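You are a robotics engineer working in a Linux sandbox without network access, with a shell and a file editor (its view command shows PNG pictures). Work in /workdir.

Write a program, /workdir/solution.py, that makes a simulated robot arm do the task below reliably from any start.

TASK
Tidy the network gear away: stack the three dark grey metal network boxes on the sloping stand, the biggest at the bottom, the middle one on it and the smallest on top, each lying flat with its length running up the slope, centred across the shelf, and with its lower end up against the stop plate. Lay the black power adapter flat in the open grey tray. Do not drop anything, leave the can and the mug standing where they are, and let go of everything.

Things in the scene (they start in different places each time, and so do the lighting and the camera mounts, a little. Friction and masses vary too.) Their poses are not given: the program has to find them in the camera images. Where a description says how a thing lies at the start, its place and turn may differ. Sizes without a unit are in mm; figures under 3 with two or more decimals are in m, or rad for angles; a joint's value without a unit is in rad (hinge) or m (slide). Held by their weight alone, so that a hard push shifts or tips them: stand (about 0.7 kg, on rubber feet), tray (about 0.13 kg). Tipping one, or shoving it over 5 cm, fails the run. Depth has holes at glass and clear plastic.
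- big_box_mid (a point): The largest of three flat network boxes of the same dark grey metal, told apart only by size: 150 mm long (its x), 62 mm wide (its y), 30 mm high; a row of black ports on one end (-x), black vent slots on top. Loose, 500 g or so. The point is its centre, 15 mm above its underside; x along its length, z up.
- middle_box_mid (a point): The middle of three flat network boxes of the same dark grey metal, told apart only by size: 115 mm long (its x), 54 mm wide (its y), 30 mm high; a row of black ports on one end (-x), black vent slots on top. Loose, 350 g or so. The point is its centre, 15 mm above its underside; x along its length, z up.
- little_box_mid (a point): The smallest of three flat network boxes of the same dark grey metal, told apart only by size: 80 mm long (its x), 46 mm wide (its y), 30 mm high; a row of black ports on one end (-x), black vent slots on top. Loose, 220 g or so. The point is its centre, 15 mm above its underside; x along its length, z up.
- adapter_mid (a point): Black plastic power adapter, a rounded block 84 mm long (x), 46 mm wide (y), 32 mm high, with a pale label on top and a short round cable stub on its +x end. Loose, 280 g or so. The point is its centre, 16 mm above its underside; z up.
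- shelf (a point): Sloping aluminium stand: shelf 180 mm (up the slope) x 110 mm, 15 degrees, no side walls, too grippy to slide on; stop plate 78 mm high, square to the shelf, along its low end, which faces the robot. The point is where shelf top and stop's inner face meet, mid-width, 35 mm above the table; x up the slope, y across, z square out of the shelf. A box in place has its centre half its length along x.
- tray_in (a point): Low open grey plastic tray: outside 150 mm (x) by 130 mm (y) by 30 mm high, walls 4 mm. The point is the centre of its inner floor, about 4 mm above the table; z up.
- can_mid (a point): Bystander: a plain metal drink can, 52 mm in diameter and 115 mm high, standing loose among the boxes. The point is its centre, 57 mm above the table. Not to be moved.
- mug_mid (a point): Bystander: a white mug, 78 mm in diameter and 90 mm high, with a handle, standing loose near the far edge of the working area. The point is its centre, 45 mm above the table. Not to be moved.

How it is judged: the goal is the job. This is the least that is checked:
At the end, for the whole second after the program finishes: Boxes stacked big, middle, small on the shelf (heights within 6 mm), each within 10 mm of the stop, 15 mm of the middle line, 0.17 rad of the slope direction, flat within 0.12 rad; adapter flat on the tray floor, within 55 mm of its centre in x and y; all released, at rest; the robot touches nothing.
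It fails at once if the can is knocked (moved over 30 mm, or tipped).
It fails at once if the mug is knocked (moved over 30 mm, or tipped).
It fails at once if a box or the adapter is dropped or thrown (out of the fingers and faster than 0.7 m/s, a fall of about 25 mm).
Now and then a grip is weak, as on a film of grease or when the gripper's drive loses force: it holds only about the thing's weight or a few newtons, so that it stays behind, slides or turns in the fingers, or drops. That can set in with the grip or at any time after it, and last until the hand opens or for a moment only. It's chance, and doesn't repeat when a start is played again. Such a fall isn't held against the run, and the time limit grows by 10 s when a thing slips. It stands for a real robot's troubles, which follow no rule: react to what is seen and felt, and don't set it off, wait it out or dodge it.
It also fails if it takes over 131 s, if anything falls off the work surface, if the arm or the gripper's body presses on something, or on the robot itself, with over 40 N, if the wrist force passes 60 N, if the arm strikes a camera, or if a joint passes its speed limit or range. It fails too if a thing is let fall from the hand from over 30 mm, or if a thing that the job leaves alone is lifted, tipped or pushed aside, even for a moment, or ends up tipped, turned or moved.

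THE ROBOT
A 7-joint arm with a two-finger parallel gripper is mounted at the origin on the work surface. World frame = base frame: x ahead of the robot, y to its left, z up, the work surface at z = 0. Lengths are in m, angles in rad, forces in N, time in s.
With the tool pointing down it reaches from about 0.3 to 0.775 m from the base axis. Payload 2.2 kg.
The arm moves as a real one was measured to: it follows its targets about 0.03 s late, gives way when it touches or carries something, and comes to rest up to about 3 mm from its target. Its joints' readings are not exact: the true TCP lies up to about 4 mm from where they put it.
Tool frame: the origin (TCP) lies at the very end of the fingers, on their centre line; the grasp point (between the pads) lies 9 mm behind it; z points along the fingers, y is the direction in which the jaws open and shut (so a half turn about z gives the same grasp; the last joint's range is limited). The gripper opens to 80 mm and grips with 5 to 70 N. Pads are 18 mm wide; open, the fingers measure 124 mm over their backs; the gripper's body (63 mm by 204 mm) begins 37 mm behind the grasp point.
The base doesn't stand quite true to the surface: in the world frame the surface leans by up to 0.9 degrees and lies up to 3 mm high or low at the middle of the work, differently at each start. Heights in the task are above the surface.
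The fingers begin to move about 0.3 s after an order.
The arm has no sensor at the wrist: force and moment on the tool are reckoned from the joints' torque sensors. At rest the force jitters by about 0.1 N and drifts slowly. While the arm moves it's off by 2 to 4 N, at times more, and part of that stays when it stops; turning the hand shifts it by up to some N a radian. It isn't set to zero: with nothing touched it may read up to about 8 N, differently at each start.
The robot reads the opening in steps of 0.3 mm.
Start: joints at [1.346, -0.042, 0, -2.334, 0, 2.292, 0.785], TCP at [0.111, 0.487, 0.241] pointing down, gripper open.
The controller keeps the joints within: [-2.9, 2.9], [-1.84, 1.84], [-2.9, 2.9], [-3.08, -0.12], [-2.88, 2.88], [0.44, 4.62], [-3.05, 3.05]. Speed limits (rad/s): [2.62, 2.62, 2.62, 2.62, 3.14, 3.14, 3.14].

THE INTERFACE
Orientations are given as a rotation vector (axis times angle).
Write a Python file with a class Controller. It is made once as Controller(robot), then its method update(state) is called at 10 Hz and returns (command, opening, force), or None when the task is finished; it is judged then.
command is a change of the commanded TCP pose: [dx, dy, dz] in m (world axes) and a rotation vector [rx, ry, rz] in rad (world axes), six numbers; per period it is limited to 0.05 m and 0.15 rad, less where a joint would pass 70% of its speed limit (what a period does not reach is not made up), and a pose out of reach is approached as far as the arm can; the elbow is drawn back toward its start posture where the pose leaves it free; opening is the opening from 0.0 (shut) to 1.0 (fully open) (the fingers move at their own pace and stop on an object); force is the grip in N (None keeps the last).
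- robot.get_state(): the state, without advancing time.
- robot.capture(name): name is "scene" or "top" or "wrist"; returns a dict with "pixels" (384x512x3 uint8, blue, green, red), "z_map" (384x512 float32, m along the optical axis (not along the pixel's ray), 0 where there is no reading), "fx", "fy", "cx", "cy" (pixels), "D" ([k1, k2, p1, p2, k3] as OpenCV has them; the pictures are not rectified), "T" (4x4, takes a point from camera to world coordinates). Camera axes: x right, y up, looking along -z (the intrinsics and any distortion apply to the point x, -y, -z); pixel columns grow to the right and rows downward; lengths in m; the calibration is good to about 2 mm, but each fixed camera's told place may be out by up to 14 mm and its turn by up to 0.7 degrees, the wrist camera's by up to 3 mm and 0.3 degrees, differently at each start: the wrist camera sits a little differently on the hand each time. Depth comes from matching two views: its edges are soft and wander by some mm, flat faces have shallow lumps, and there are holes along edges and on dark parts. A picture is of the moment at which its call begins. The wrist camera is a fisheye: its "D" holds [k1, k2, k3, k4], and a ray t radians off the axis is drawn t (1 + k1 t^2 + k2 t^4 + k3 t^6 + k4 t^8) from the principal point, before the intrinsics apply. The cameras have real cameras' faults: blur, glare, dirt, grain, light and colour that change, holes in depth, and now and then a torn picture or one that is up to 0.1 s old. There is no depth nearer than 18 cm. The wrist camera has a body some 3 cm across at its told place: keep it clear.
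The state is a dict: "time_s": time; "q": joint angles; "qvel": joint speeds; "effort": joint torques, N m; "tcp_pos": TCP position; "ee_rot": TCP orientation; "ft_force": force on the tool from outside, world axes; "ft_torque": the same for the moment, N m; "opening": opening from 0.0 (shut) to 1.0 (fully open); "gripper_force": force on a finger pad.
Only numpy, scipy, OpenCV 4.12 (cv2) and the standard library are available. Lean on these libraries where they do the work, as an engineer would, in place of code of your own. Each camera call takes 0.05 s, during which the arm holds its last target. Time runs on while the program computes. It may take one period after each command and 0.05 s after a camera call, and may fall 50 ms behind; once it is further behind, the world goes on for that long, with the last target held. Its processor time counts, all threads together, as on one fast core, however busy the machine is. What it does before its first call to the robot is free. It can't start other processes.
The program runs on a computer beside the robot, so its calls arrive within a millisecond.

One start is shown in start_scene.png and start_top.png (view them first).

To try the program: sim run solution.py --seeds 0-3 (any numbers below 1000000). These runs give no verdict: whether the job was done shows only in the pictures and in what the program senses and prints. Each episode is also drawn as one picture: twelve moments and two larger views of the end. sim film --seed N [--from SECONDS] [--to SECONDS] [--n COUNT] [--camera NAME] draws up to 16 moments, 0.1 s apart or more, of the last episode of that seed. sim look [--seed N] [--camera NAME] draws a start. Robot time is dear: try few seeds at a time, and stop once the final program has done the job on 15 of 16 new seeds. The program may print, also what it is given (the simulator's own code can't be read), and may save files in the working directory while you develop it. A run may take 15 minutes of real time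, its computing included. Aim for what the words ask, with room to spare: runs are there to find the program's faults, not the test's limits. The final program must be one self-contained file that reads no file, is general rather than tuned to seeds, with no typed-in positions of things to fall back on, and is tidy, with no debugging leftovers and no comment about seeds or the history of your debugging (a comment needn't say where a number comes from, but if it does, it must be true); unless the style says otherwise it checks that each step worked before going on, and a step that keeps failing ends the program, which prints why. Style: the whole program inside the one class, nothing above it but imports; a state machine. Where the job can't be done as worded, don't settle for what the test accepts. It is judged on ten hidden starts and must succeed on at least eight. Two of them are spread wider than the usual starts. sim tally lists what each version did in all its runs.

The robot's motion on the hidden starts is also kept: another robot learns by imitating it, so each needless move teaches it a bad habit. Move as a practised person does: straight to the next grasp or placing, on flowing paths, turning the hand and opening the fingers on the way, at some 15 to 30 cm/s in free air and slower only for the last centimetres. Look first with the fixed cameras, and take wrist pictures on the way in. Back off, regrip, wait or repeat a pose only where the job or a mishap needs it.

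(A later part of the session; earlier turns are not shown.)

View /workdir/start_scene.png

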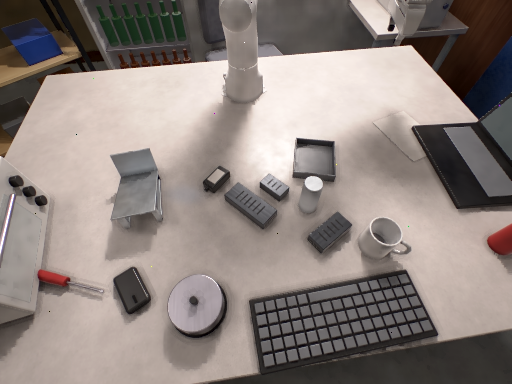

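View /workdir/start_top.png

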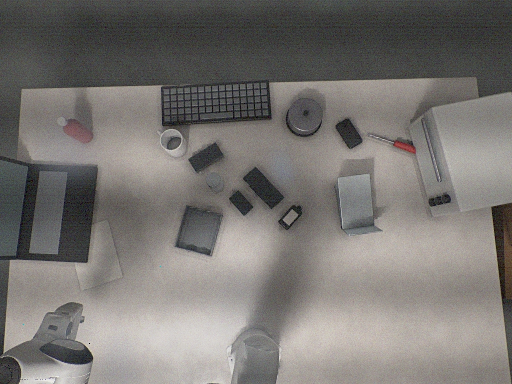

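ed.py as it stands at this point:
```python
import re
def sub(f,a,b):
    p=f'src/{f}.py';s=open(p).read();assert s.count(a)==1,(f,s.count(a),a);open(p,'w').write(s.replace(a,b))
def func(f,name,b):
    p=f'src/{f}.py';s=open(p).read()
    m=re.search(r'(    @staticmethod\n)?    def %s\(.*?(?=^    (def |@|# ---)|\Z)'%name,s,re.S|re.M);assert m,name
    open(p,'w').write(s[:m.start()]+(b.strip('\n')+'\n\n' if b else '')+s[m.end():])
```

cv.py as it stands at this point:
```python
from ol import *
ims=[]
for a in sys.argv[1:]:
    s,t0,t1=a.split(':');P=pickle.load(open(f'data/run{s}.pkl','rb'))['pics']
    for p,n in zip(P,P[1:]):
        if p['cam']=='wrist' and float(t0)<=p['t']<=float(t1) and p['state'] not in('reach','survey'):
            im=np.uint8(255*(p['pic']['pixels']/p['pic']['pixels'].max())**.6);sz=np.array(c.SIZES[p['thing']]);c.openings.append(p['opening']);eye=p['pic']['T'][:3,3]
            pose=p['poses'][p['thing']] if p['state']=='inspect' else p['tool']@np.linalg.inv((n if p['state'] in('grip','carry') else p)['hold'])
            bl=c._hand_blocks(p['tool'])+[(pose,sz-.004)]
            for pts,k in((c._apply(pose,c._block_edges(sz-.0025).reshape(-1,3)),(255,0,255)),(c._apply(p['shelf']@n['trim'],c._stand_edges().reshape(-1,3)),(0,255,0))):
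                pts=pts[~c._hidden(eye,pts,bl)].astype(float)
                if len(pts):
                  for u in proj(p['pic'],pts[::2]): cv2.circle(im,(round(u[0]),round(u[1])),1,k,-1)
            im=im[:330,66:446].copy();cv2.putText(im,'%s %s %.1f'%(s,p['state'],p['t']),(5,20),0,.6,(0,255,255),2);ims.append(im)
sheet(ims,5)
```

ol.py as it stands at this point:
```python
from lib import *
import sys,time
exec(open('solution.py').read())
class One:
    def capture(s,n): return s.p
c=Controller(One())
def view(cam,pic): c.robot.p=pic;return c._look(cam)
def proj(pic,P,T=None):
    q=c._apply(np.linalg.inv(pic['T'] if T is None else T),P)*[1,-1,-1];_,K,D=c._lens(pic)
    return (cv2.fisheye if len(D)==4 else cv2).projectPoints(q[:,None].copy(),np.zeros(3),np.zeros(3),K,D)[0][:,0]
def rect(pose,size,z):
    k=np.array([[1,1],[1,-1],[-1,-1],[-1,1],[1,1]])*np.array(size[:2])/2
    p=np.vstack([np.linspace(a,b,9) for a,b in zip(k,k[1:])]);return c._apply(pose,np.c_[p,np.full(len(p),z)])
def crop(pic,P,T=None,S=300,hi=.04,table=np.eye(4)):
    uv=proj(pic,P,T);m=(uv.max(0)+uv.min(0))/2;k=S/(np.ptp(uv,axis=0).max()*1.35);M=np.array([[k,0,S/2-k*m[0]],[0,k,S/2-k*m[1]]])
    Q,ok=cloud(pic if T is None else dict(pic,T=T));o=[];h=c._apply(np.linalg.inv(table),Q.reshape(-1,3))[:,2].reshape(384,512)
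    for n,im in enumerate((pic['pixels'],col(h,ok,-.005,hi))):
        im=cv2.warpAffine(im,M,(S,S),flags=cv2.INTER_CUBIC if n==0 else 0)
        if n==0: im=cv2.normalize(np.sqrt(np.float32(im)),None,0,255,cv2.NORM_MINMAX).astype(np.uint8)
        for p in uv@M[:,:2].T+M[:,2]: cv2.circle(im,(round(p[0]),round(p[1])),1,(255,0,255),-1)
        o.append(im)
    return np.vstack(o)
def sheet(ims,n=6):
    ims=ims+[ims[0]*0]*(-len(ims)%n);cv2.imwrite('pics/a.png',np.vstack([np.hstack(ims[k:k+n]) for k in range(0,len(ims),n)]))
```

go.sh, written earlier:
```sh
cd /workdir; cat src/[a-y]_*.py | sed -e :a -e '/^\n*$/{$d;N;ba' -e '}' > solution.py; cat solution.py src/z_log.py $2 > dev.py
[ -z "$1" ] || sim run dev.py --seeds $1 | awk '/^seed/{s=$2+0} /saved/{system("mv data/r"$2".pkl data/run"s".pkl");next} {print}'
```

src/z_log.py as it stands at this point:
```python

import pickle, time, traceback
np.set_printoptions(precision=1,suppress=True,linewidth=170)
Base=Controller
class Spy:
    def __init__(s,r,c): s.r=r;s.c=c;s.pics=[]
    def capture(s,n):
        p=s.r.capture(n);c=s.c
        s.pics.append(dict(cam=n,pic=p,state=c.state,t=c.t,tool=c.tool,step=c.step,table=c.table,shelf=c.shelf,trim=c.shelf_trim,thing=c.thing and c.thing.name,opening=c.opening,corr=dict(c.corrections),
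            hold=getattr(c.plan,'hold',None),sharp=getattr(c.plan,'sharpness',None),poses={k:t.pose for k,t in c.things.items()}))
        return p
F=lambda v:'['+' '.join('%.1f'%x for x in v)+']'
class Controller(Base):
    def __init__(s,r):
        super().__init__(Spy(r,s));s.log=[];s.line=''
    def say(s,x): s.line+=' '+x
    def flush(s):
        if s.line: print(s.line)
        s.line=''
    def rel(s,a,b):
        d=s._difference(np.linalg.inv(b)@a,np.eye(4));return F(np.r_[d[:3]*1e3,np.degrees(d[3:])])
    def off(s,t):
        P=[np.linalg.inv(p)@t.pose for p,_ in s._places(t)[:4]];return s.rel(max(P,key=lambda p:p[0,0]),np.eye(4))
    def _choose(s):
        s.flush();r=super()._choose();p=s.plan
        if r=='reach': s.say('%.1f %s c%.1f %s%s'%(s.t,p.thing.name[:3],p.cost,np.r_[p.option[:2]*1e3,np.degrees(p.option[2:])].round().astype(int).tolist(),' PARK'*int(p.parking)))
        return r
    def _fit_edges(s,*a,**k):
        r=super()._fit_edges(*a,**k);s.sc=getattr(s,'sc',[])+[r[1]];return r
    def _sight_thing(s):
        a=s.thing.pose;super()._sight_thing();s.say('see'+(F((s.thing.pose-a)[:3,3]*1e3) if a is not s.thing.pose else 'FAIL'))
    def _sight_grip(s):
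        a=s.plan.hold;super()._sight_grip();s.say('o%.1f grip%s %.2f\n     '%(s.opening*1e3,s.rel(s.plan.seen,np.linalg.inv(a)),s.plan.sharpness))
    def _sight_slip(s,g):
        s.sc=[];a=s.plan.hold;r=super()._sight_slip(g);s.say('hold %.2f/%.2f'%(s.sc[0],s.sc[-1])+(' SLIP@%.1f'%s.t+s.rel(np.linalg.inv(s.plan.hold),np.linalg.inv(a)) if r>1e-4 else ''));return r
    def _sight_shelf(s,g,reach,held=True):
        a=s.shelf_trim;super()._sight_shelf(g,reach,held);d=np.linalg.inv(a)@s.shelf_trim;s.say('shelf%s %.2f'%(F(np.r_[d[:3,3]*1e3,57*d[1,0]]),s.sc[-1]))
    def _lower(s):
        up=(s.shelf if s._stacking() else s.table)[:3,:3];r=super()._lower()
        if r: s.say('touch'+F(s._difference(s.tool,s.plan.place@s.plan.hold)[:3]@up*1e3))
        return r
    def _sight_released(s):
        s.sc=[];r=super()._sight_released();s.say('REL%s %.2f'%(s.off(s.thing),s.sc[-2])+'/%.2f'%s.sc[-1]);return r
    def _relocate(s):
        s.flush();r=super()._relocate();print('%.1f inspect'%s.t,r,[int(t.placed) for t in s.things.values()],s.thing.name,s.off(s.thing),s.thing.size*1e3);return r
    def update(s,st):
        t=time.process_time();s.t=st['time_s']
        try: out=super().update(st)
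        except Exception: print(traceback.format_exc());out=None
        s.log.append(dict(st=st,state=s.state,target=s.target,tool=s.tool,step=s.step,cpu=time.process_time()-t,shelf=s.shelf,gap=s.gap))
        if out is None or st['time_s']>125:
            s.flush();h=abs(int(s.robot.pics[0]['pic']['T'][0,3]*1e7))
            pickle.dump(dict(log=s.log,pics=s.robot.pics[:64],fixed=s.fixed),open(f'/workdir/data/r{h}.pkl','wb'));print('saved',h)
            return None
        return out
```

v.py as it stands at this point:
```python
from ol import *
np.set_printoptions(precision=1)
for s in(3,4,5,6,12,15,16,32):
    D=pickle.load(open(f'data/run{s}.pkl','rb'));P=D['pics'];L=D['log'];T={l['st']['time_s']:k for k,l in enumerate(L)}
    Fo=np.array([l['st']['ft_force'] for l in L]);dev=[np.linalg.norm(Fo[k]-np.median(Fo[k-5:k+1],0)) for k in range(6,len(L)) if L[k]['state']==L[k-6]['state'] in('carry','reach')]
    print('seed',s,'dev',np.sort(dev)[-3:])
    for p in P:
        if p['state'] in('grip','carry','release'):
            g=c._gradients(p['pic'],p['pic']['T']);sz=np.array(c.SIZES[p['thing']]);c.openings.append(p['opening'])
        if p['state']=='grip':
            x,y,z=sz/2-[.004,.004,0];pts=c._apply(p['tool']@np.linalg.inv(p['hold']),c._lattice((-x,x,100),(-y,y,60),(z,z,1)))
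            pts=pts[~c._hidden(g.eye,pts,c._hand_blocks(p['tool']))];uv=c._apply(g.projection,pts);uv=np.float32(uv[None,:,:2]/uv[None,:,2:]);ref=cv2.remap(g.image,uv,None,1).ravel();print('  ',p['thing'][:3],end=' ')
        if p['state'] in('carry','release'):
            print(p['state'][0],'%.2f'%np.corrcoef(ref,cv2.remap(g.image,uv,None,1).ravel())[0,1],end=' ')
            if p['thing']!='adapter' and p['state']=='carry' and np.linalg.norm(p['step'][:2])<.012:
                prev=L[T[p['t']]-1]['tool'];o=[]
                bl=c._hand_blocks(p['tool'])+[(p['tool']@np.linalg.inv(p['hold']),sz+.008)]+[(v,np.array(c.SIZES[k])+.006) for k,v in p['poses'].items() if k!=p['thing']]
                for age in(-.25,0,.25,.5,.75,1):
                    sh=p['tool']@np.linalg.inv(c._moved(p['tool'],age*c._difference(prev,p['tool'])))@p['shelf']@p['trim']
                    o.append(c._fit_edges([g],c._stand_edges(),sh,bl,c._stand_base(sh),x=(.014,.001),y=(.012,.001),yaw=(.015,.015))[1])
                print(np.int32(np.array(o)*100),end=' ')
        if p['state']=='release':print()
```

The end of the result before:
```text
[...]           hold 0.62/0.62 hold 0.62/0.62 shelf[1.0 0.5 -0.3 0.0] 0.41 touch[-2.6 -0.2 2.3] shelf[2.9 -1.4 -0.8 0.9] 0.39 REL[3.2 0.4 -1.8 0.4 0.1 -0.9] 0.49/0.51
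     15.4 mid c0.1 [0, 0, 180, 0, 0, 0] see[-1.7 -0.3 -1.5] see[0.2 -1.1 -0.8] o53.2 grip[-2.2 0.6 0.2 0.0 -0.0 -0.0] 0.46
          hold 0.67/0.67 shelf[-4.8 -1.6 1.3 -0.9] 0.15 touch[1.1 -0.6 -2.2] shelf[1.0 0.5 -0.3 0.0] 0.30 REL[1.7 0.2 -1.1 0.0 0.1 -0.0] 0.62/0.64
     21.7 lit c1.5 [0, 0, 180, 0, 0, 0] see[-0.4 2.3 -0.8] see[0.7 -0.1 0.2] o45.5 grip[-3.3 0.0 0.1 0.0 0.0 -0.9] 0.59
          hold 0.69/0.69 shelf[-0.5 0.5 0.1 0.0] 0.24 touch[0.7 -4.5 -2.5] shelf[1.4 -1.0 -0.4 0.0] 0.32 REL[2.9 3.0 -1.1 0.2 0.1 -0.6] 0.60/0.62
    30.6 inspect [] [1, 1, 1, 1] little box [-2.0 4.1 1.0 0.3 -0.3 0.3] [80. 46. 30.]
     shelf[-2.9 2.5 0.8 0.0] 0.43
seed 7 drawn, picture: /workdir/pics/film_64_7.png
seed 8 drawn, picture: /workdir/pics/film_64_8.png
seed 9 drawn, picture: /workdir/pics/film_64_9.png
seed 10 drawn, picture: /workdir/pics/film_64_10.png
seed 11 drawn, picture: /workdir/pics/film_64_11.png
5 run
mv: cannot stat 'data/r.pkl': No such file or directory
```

```bash
cd /workdir; ls -la data/r[0-9]*; rm -f data/r[0-9]*.pkl; python3 - <<'E'
from ed import *
sub('z_log','pics[:64]','pics[:3]+s.robot.pics[5:48]')
sub('z_log',"st['time_s']>125","st['time_s']>LIMIT")
sub('z_log',"Base=Controller","Base=Controller;LIMIT=125")
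E
echo "LIMIT=31" > lim.py; bash go.sh 19 lim.py | tail -8;  python3 cv.py 19:12:31 9:13:31 32:20:32
```

View /workdir/pics/a.png

```text
-rw-r--r-- 1 agent agent 67108864 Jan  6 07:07 data/r3756224.pkl
     15.2 mid c6.9 [0, 0, 180, 10, -25, 0] see[2.0 0.4 -1.1] see[0.1 0.4 0.3] o65.1 grip[-3.7 -0.6 -0.4 0.0 0.0 -0.9] 0.45
          hold 0.53/0.53 shelf[-0.0 10.1 0.0 0.9] 0.35 touch[-2.5 -0.2 1.0] shelf[0.0 -1.4 -0.0 0.9] 0.39 REL[1.6 -0.6 -0.1 0.3 0.1 -1.0] 0.44/0.43
     21.3 lit c0.2 [0, 0, 180, 0, 0, 0] see[1.7 -0.4 0.4] see[0.4 0.2 0.4] o45.5 grip[-1.7 -1.8 0.6 -0.0 0.0 -0.0] 0.53
          hold 0.57/0.57 shelf[2.9 7.4 -0.8 -0.9] 0.43 touch[-1.9 -0.1 0.4] shelf[-3.9 1.4 1.0 -0.9] 0.56 REL[-2.0 1.1 -2.3 -0.2 0.1 0.8] 0.62/0.63
    30.2 inspect [] [1, 1, 1, 1] little box [-2.0 -8.7 -0.6 -1.2 -0.1 1.0] [80. 46. 30.]
     shelf[-2.9 -6.0 0.8 0.0] 0.38
seed 19 drawn, picture: /workdir/pics/film_65_19.png
1 run
```

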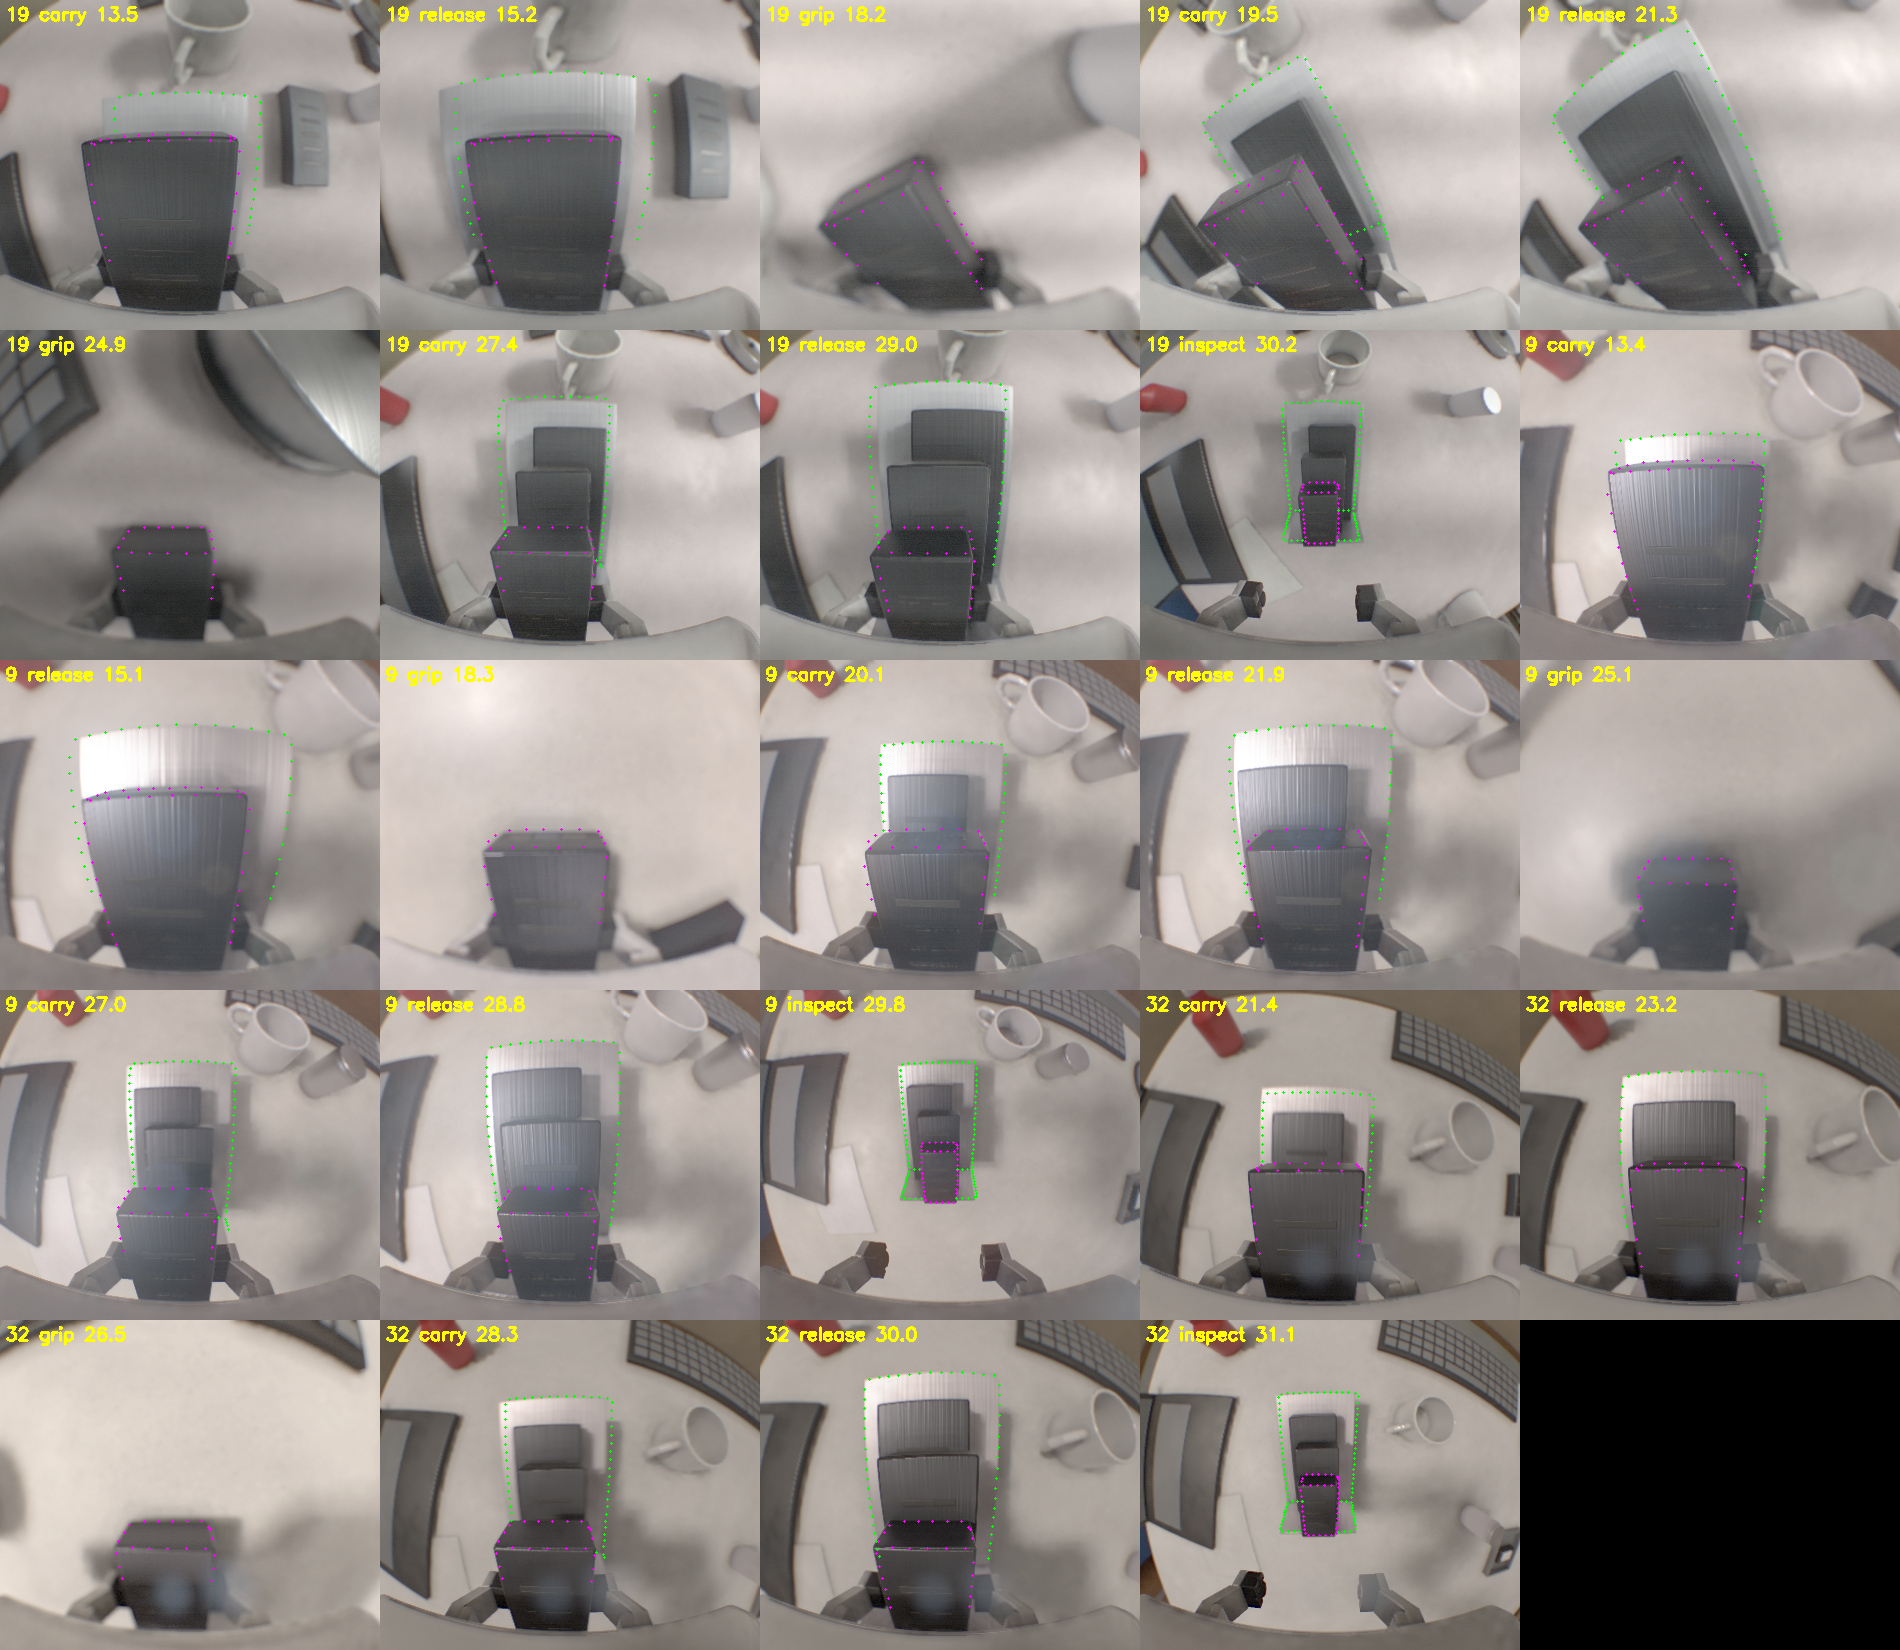

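```bash
cd /workdir; cat > v.py <<'E'
from ol import *
np.set_printoptions(precision=1)
S=(3,4,5,6,7,8,9,10,11,12,15,16,19,32)
D={s:[p for p in pickle.load(open(f'data/run{s}.pkl','rb'))['pics'] if p['cam']=='wrist' and p['thing']!='adapter' and p['state'] in('carry','release','inspect')] for s in S}
D={s:[p for p,n in zip(P,P[1:]+[P[-1]]) if not(p['state']==n['state']=='carry') and np.linalg.norm((p['tool']-p['shelf'])[:2,3])<.2] for s,P in D.items()}
def edges(L,piece,top):
    o=[]
    def line(a,b):
        n=max(1,round(np.linalg.norm(np.subtract(a,b))/piece));o.append(np.linspace(a,b,5*n+2)[1:-1].reshape(n,5,3))
    for y in(-.055,.055):
        line((.18-L,y,0),(.178,y,0));line((0,y,.078-L),(0,y,.076))
        line((.18,y,0),(.18,y-np.sign(y)*top,0));line((0,y,.078),(0,y-np.sign(y)*top,.078))
    return np.float32(np.vstack(o))
def run(E,blur,gain,show=False):
    ex=[];ey=[]
    for s,P in D.items():
        base=P[0]['shelf'];R=[]
        for p in P:
            g=c._gradients(p['pic'],p['pic']['T']);g.image=(cv2.GaussianBlur(g.image,(0,0),blur) if blur else g.image)*gain;sz=np.array(c.SIZES[p['thing']]);c.openings.append(p['opening'])
            bl=c._hand_blocks(p['tool'])+[(p['tool']@np.linalg.inv(p['hold']) if k==p['thing'] and p['state']!='inspect' else v,np.array(c.SIZES[k])+.004) for k,v in p['poses'].items()]
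            o=[]
            for age in((0,.4,.8) if p['state']=='carry' else(0,)):
                late=p['tool']@np.linalg.inv(c._moved(p['tool'],-age*p['step']));sh=late@base@c._pose(z=p['trim'][2,3]+.27*p['trim'][0,3])
                f,sc=c._fit_edges([g],E,sh,bl,c._stand_base(sh),x=(.014,.001),y=(.012,.001))
                o.append((sc-.02*age,*(np.linalg.inv(late@base)@f)[:2,3]*1e3))
            R.append(max(o))
        R=np.array(R);m=np.median(R,0);ok=R[:,0]>.05;ex+=list((R[:,1]-m[1])[ok]);ey+=list((R[:,2]-m[2])[ok])
        if show: print(s,'x',R[:,1].round(),'y',R[:,2].round(),(R[:,0]*100).round())
    f=lambda e:'rms %.1f max %.0f n>4 %d'%(np.std(e),np.abs(e).max(),(np.abs(e)>4.1).sum())
    return len(ex),f(ex),f(ey)
print('old',run(c._stand_edges(),0,1))
for L,top in((.024,.024),(.048,.024)):
  for blur,gain in((0,1),(1.3,1),(1.3,2.5)): print(L,top,blur,gain,run(edges(L,.012,top),blur,gain))
print(run(edges(.036,.012,.024),1.3,1.5,True))
E
OMP_NUM_THREADS=1 python3 v.py
```

```text
old (98, 'rms 5.0 max 19 n>4 18', 'rms 4.2 max 17 n>4 17')
0.024 0.024 0 1 (94, 'rms 3.5 max 18 n>4 9', 'rms 2.6 max 12 n>4 7')
0.024 0.024 1.3 1 (94, 'rms 4.2 max 19 n>4 11', 'rms 2.7 max 12 n>4 7')
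0.024 0.024 1.3 2.5 (94, 'rms 3.4 max 18 n>4 8', 'rms 2.6 max 13 n>4 5')
0.048 0.024 0 1 (97, 'rms 4.2 max 18 n>4 14', 'rms 3.0 max 12 n>4 11')
0.048 0.024 1.3 1 (97, 'rms 4.2 max 18 n>4 15', 'rms 3.1 max 12 n>4 12')
0.048 0.024 1.3 2.5 (97, 'rms 4.1 max 19 n>4 15', 'rms 2.8 max 10 n>4 11')
3 x [ 2. -0. -0.  2.  3.  1.  2.] y [-1. -4. -3. -3. -4. -4.  3.] [42. 46. 43. 43. 48. 54. 36.]
4 x [6. 6. 6. 7. 6. 7. 6.] y [-2. -1. -1. -2. -1. -1.  1.] [55. 44. 46. 41. 53. 46. 57.]
5 x [ -3.  -6.  -8. -14.  -7. -13.] y [-12. -10.  -7.  -7.  -8. -11.] [59. 47. 58. 46. 55. 41.]
6 x [ 2. -9.  2.  1.  3. -4. -1.  2.] y [-1. -1.  2.  2.  5. -1. -2.  2.] [52. 38. 62. 61. 47. 40. 34. 56.]
7 x [-0. -3. -3. -3. -3. -4. -2.] y [  0.  -6.  -3.  -2.  -7.  -5. -12.] [ 0. 46. 62. 49. 60. 63. 37.]
8 x [ 1.  2.  0.  1.  2.  1. -4.] y [2. 2. 1. 2. 1. 1. 1.] [59. 52. 53. 52. 48. 47. 52.]
9 x [ 0. -3. -3. -6. -5. -6. -8.] y [-6. -7. -6. -4. -8. -4. -0.] [45. 41. 57. 47. 59. 52. 65.]
10 x [-14.   5.   5.   7.   4.   7.   5.] y [10. -2. -0.  0. -0.  0.  2.] [51. 21. 55. 41. 48. 35. 56.]
11 x [  1.   2.  -1.   1. -14.   1.  -5.] y [ 0. -3. -1. -2. 10. -2.  0.] [55. 44. 25. 27. 43. 28. 45.]
12 x [13. 12. 12. 11. -1. 12. 11.] y [-1.  1. -0. -0.  7. -1.  2.] [38. 63. 60. 49. 49. 55. 47.]
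15 x [  7.   8.   3.   7. -13.   0.   6.] y [-1. -1.  4. -1.  6. -0.  2.] [48. 58. 47. 47. 48.  0. 49.]
16 x [ 9.  4.  0.  0.  3.  0. -2.] y [-11.  -4.   1.   2.   1.   1.   1.] [44. 56. 33. 41. 41. 44. 47.]
19 x [4. 5. 5. 5. 4. 4. 1.] y [-1. -1.  1. -1. -1. -1.  1.] [37. 46. 40. 43. 41. 51. 40.]
32 x [ -1.   0. -14.  -5.  -7.  -5.  -8.] y [ 2. -0. -7. -4. -1. -4.  1.] [47.  0. 53. 48. 52. 48. 54.]
(95, 'rms 4.0 max 18 n>4 14', 'rms 2.9 max 12 n>4 11')
```

```bash
cd /workdir; python3 - <<'E'
s=open('v.py').read()
s=s.replace("            o=[]\n            for age","""            for (ps,z),k in zip(bl[3:],p['poses']):
                if ps[2,3]>.05:
                    uv=c._apply(g.projection@ps,c._lattice(*[(-.5,.5,2)]*3)*(z+.006));cv2.fillConvexPoly(g.image,cv2.convexHull(np.int32(uv[:,:2]/np.maximum(uv[:,2:],.005))),0)
            bl=bl[:3]
            o=[]\n            for age""")
s=s[:s.index("print('old'")]+"""print('old',run(c._stand_edges(),0,1))
for L,top in((.012,.024),(.024,.024),(.024,.055),(.048,.024)):
  for blur,gain in((0,1),(0,2.5),(1.3,2.5)): print(L,top,blur,gain,run(edges(L,.012,top),blur,gain))
print(run(edges(.024,.012,.024),1.3,2.5,True))
"""
open('v.py','w').write(s)
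E
OMP_NUM_THREADS=1 python3 v.py
```

```text
old (97, 'rms 3.0 max 19 n>4 5', 'rms 2.3 max 9 n>4 7')
0.012 0.024 0 1 (93, 'rms 2.1 max 9 n>4 5', 'rms 2.2 max 12 n>4 4')
0.012 0.024 0 2.5 (93, 'rms 2.1 max 9 n>4 5', 'rms 2.2 max 12 n>4 4')
0.012 0.024 1.3 2.5 (93, 'rms 2.0 max 9 n>4 5', 'rms 2.6 max 12 n>4 6')
0.024 0.024 0 1 (94, 'rms 2.3 max 10 n>4 7', 'rms 1.8 max 6 n>4 4')
0.024 0.024 0 2.5 (94, 'rms 2.0 max 9 n>4 6', 'rms 1.8 max 6 n>4 4')
0.024 0.024 1.3 2.5 (94, 'rms 2.1 max 9 n>4 7', 'rms 2.0 max 9 n>4 3')
0.024 0.055 0 1 (95, 'rms 1.7 max 7 n>4 4', 'rms 2.1 max 10 n>4 5')
0.024 0.055 0 2.5 (95, 'rms 1.7 max 8 n>4 3', 'rms 2.2 max 10 n>4 5')
0.024 0.055 1.3 2.5 (95, 'rms 1.7 max 8 n>4 5', 'rms 2.1 max 10 n>4 5')
0.048 0.024 0 1 (96, 'rms 2.5 max 10 n>4 8', 'rms 2.0 max 9 n>4 4')
0.048 0.024 0 2.5 (96, 'rms 2.1 max 9 n>4 5', 'rms 1.9 max 6 n>4 4')
0.048 0.024 1.3 2.5 (96, 'rms 2.8 max 16 n>4 8', 'rms 2.2 max 11 n>4 5')
3 x [ 4. -0.  1.  2. -1.  2.  3.] y [-2. -4. -2. -4. -2. -4. -3.] [52. 52. 49. 44. 60. 23. 46.]
4 x [6. 6. 6. 7. 6. 7. 6.] y [-2. -1. -1. -1. -1. -1.  1.] [64. 58. 57. 56. 67. 57. 65.]
5 x [  0.  -6.  -8.  -5.  -7. -14.] y [-11. -10.  -7.  -8.  -8. -11.] [55. 56. 64. 48. 61. 49.]
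6 x [ 2.  2.  2. -0.  3. -1. -1.  2.] y [-1. -0.  3.  2.  4. -1. -2.  2.] [59. 43. 60. 70. 59. 38. 44. 66.]
7 x [-13.  -4.  -3.  -3.  -3.  -6.  -2.] y [12. -5. -3. -2. -7. -5. -6.] [ 1. 44. 63. 63. 47. 47. 44.]
8 x [ 1.  2.  0.  1. -1.  1. -4.] y [2. 2. 2. 2. 1. 1. 1.] [66. 63. 68. 64. 60. 59. 64.]
9 x [ 0. -3. -2. -5. -5. -5. -8.] y [-3. -7. -7. -4. -8. -4. -0.] [53. 52. 64. 52. 68. 60. 74.]
10 x [8. 6. 5. 7. 4. 7. 4.] y [-1.  1. -0.  0. -0.  1.  2.] [26. 28. 65. 48. 49. 43. 68.]
11 x [ 1.  2.  1.  1.  0.  2. -5.] y [ 0. -2. -2. -2. -1. -3.  0.] [66. 53. 38. 38. 40. 36. 53.]
12 x [13. 12. 12. 11. 14. 12. 11.] y [-1.  1. -0. -0. -9. -1.  3.] [51. 72. 67. 50. 41. 53. 59.]
15 x [7. 8. 6. 7. 7. 0. 6.] y [ 0. -1. -1. -1.  1. -0.  2.] [58. 66. 63. 54. 36.  0. 63.]
16 x [ 7.  0.  1.  0. -1.  0. -1.] y [-5. -0.  2.  2.  1.  2.  4.] [53.  0. 48. 57. 53. 55. 55.]
19 x [4. 5. 5. 5. 4. 4. 2.] y [-1. -1.  1. -1. -1. -1.  3.] [47. 65. 53. 53. 57. 59. 49.]
32 x [ -2.   0. -14.  -4.  -7.  -5.  -8.] y [ 1. -0. -6. -5. -1. -4.  1.] [47.  0. 59. 59. 58. 57. 65.]
(94, 'rms 2.1 max 9 n>4 7', 'rms 2.0 max 9 n>4 3')
```

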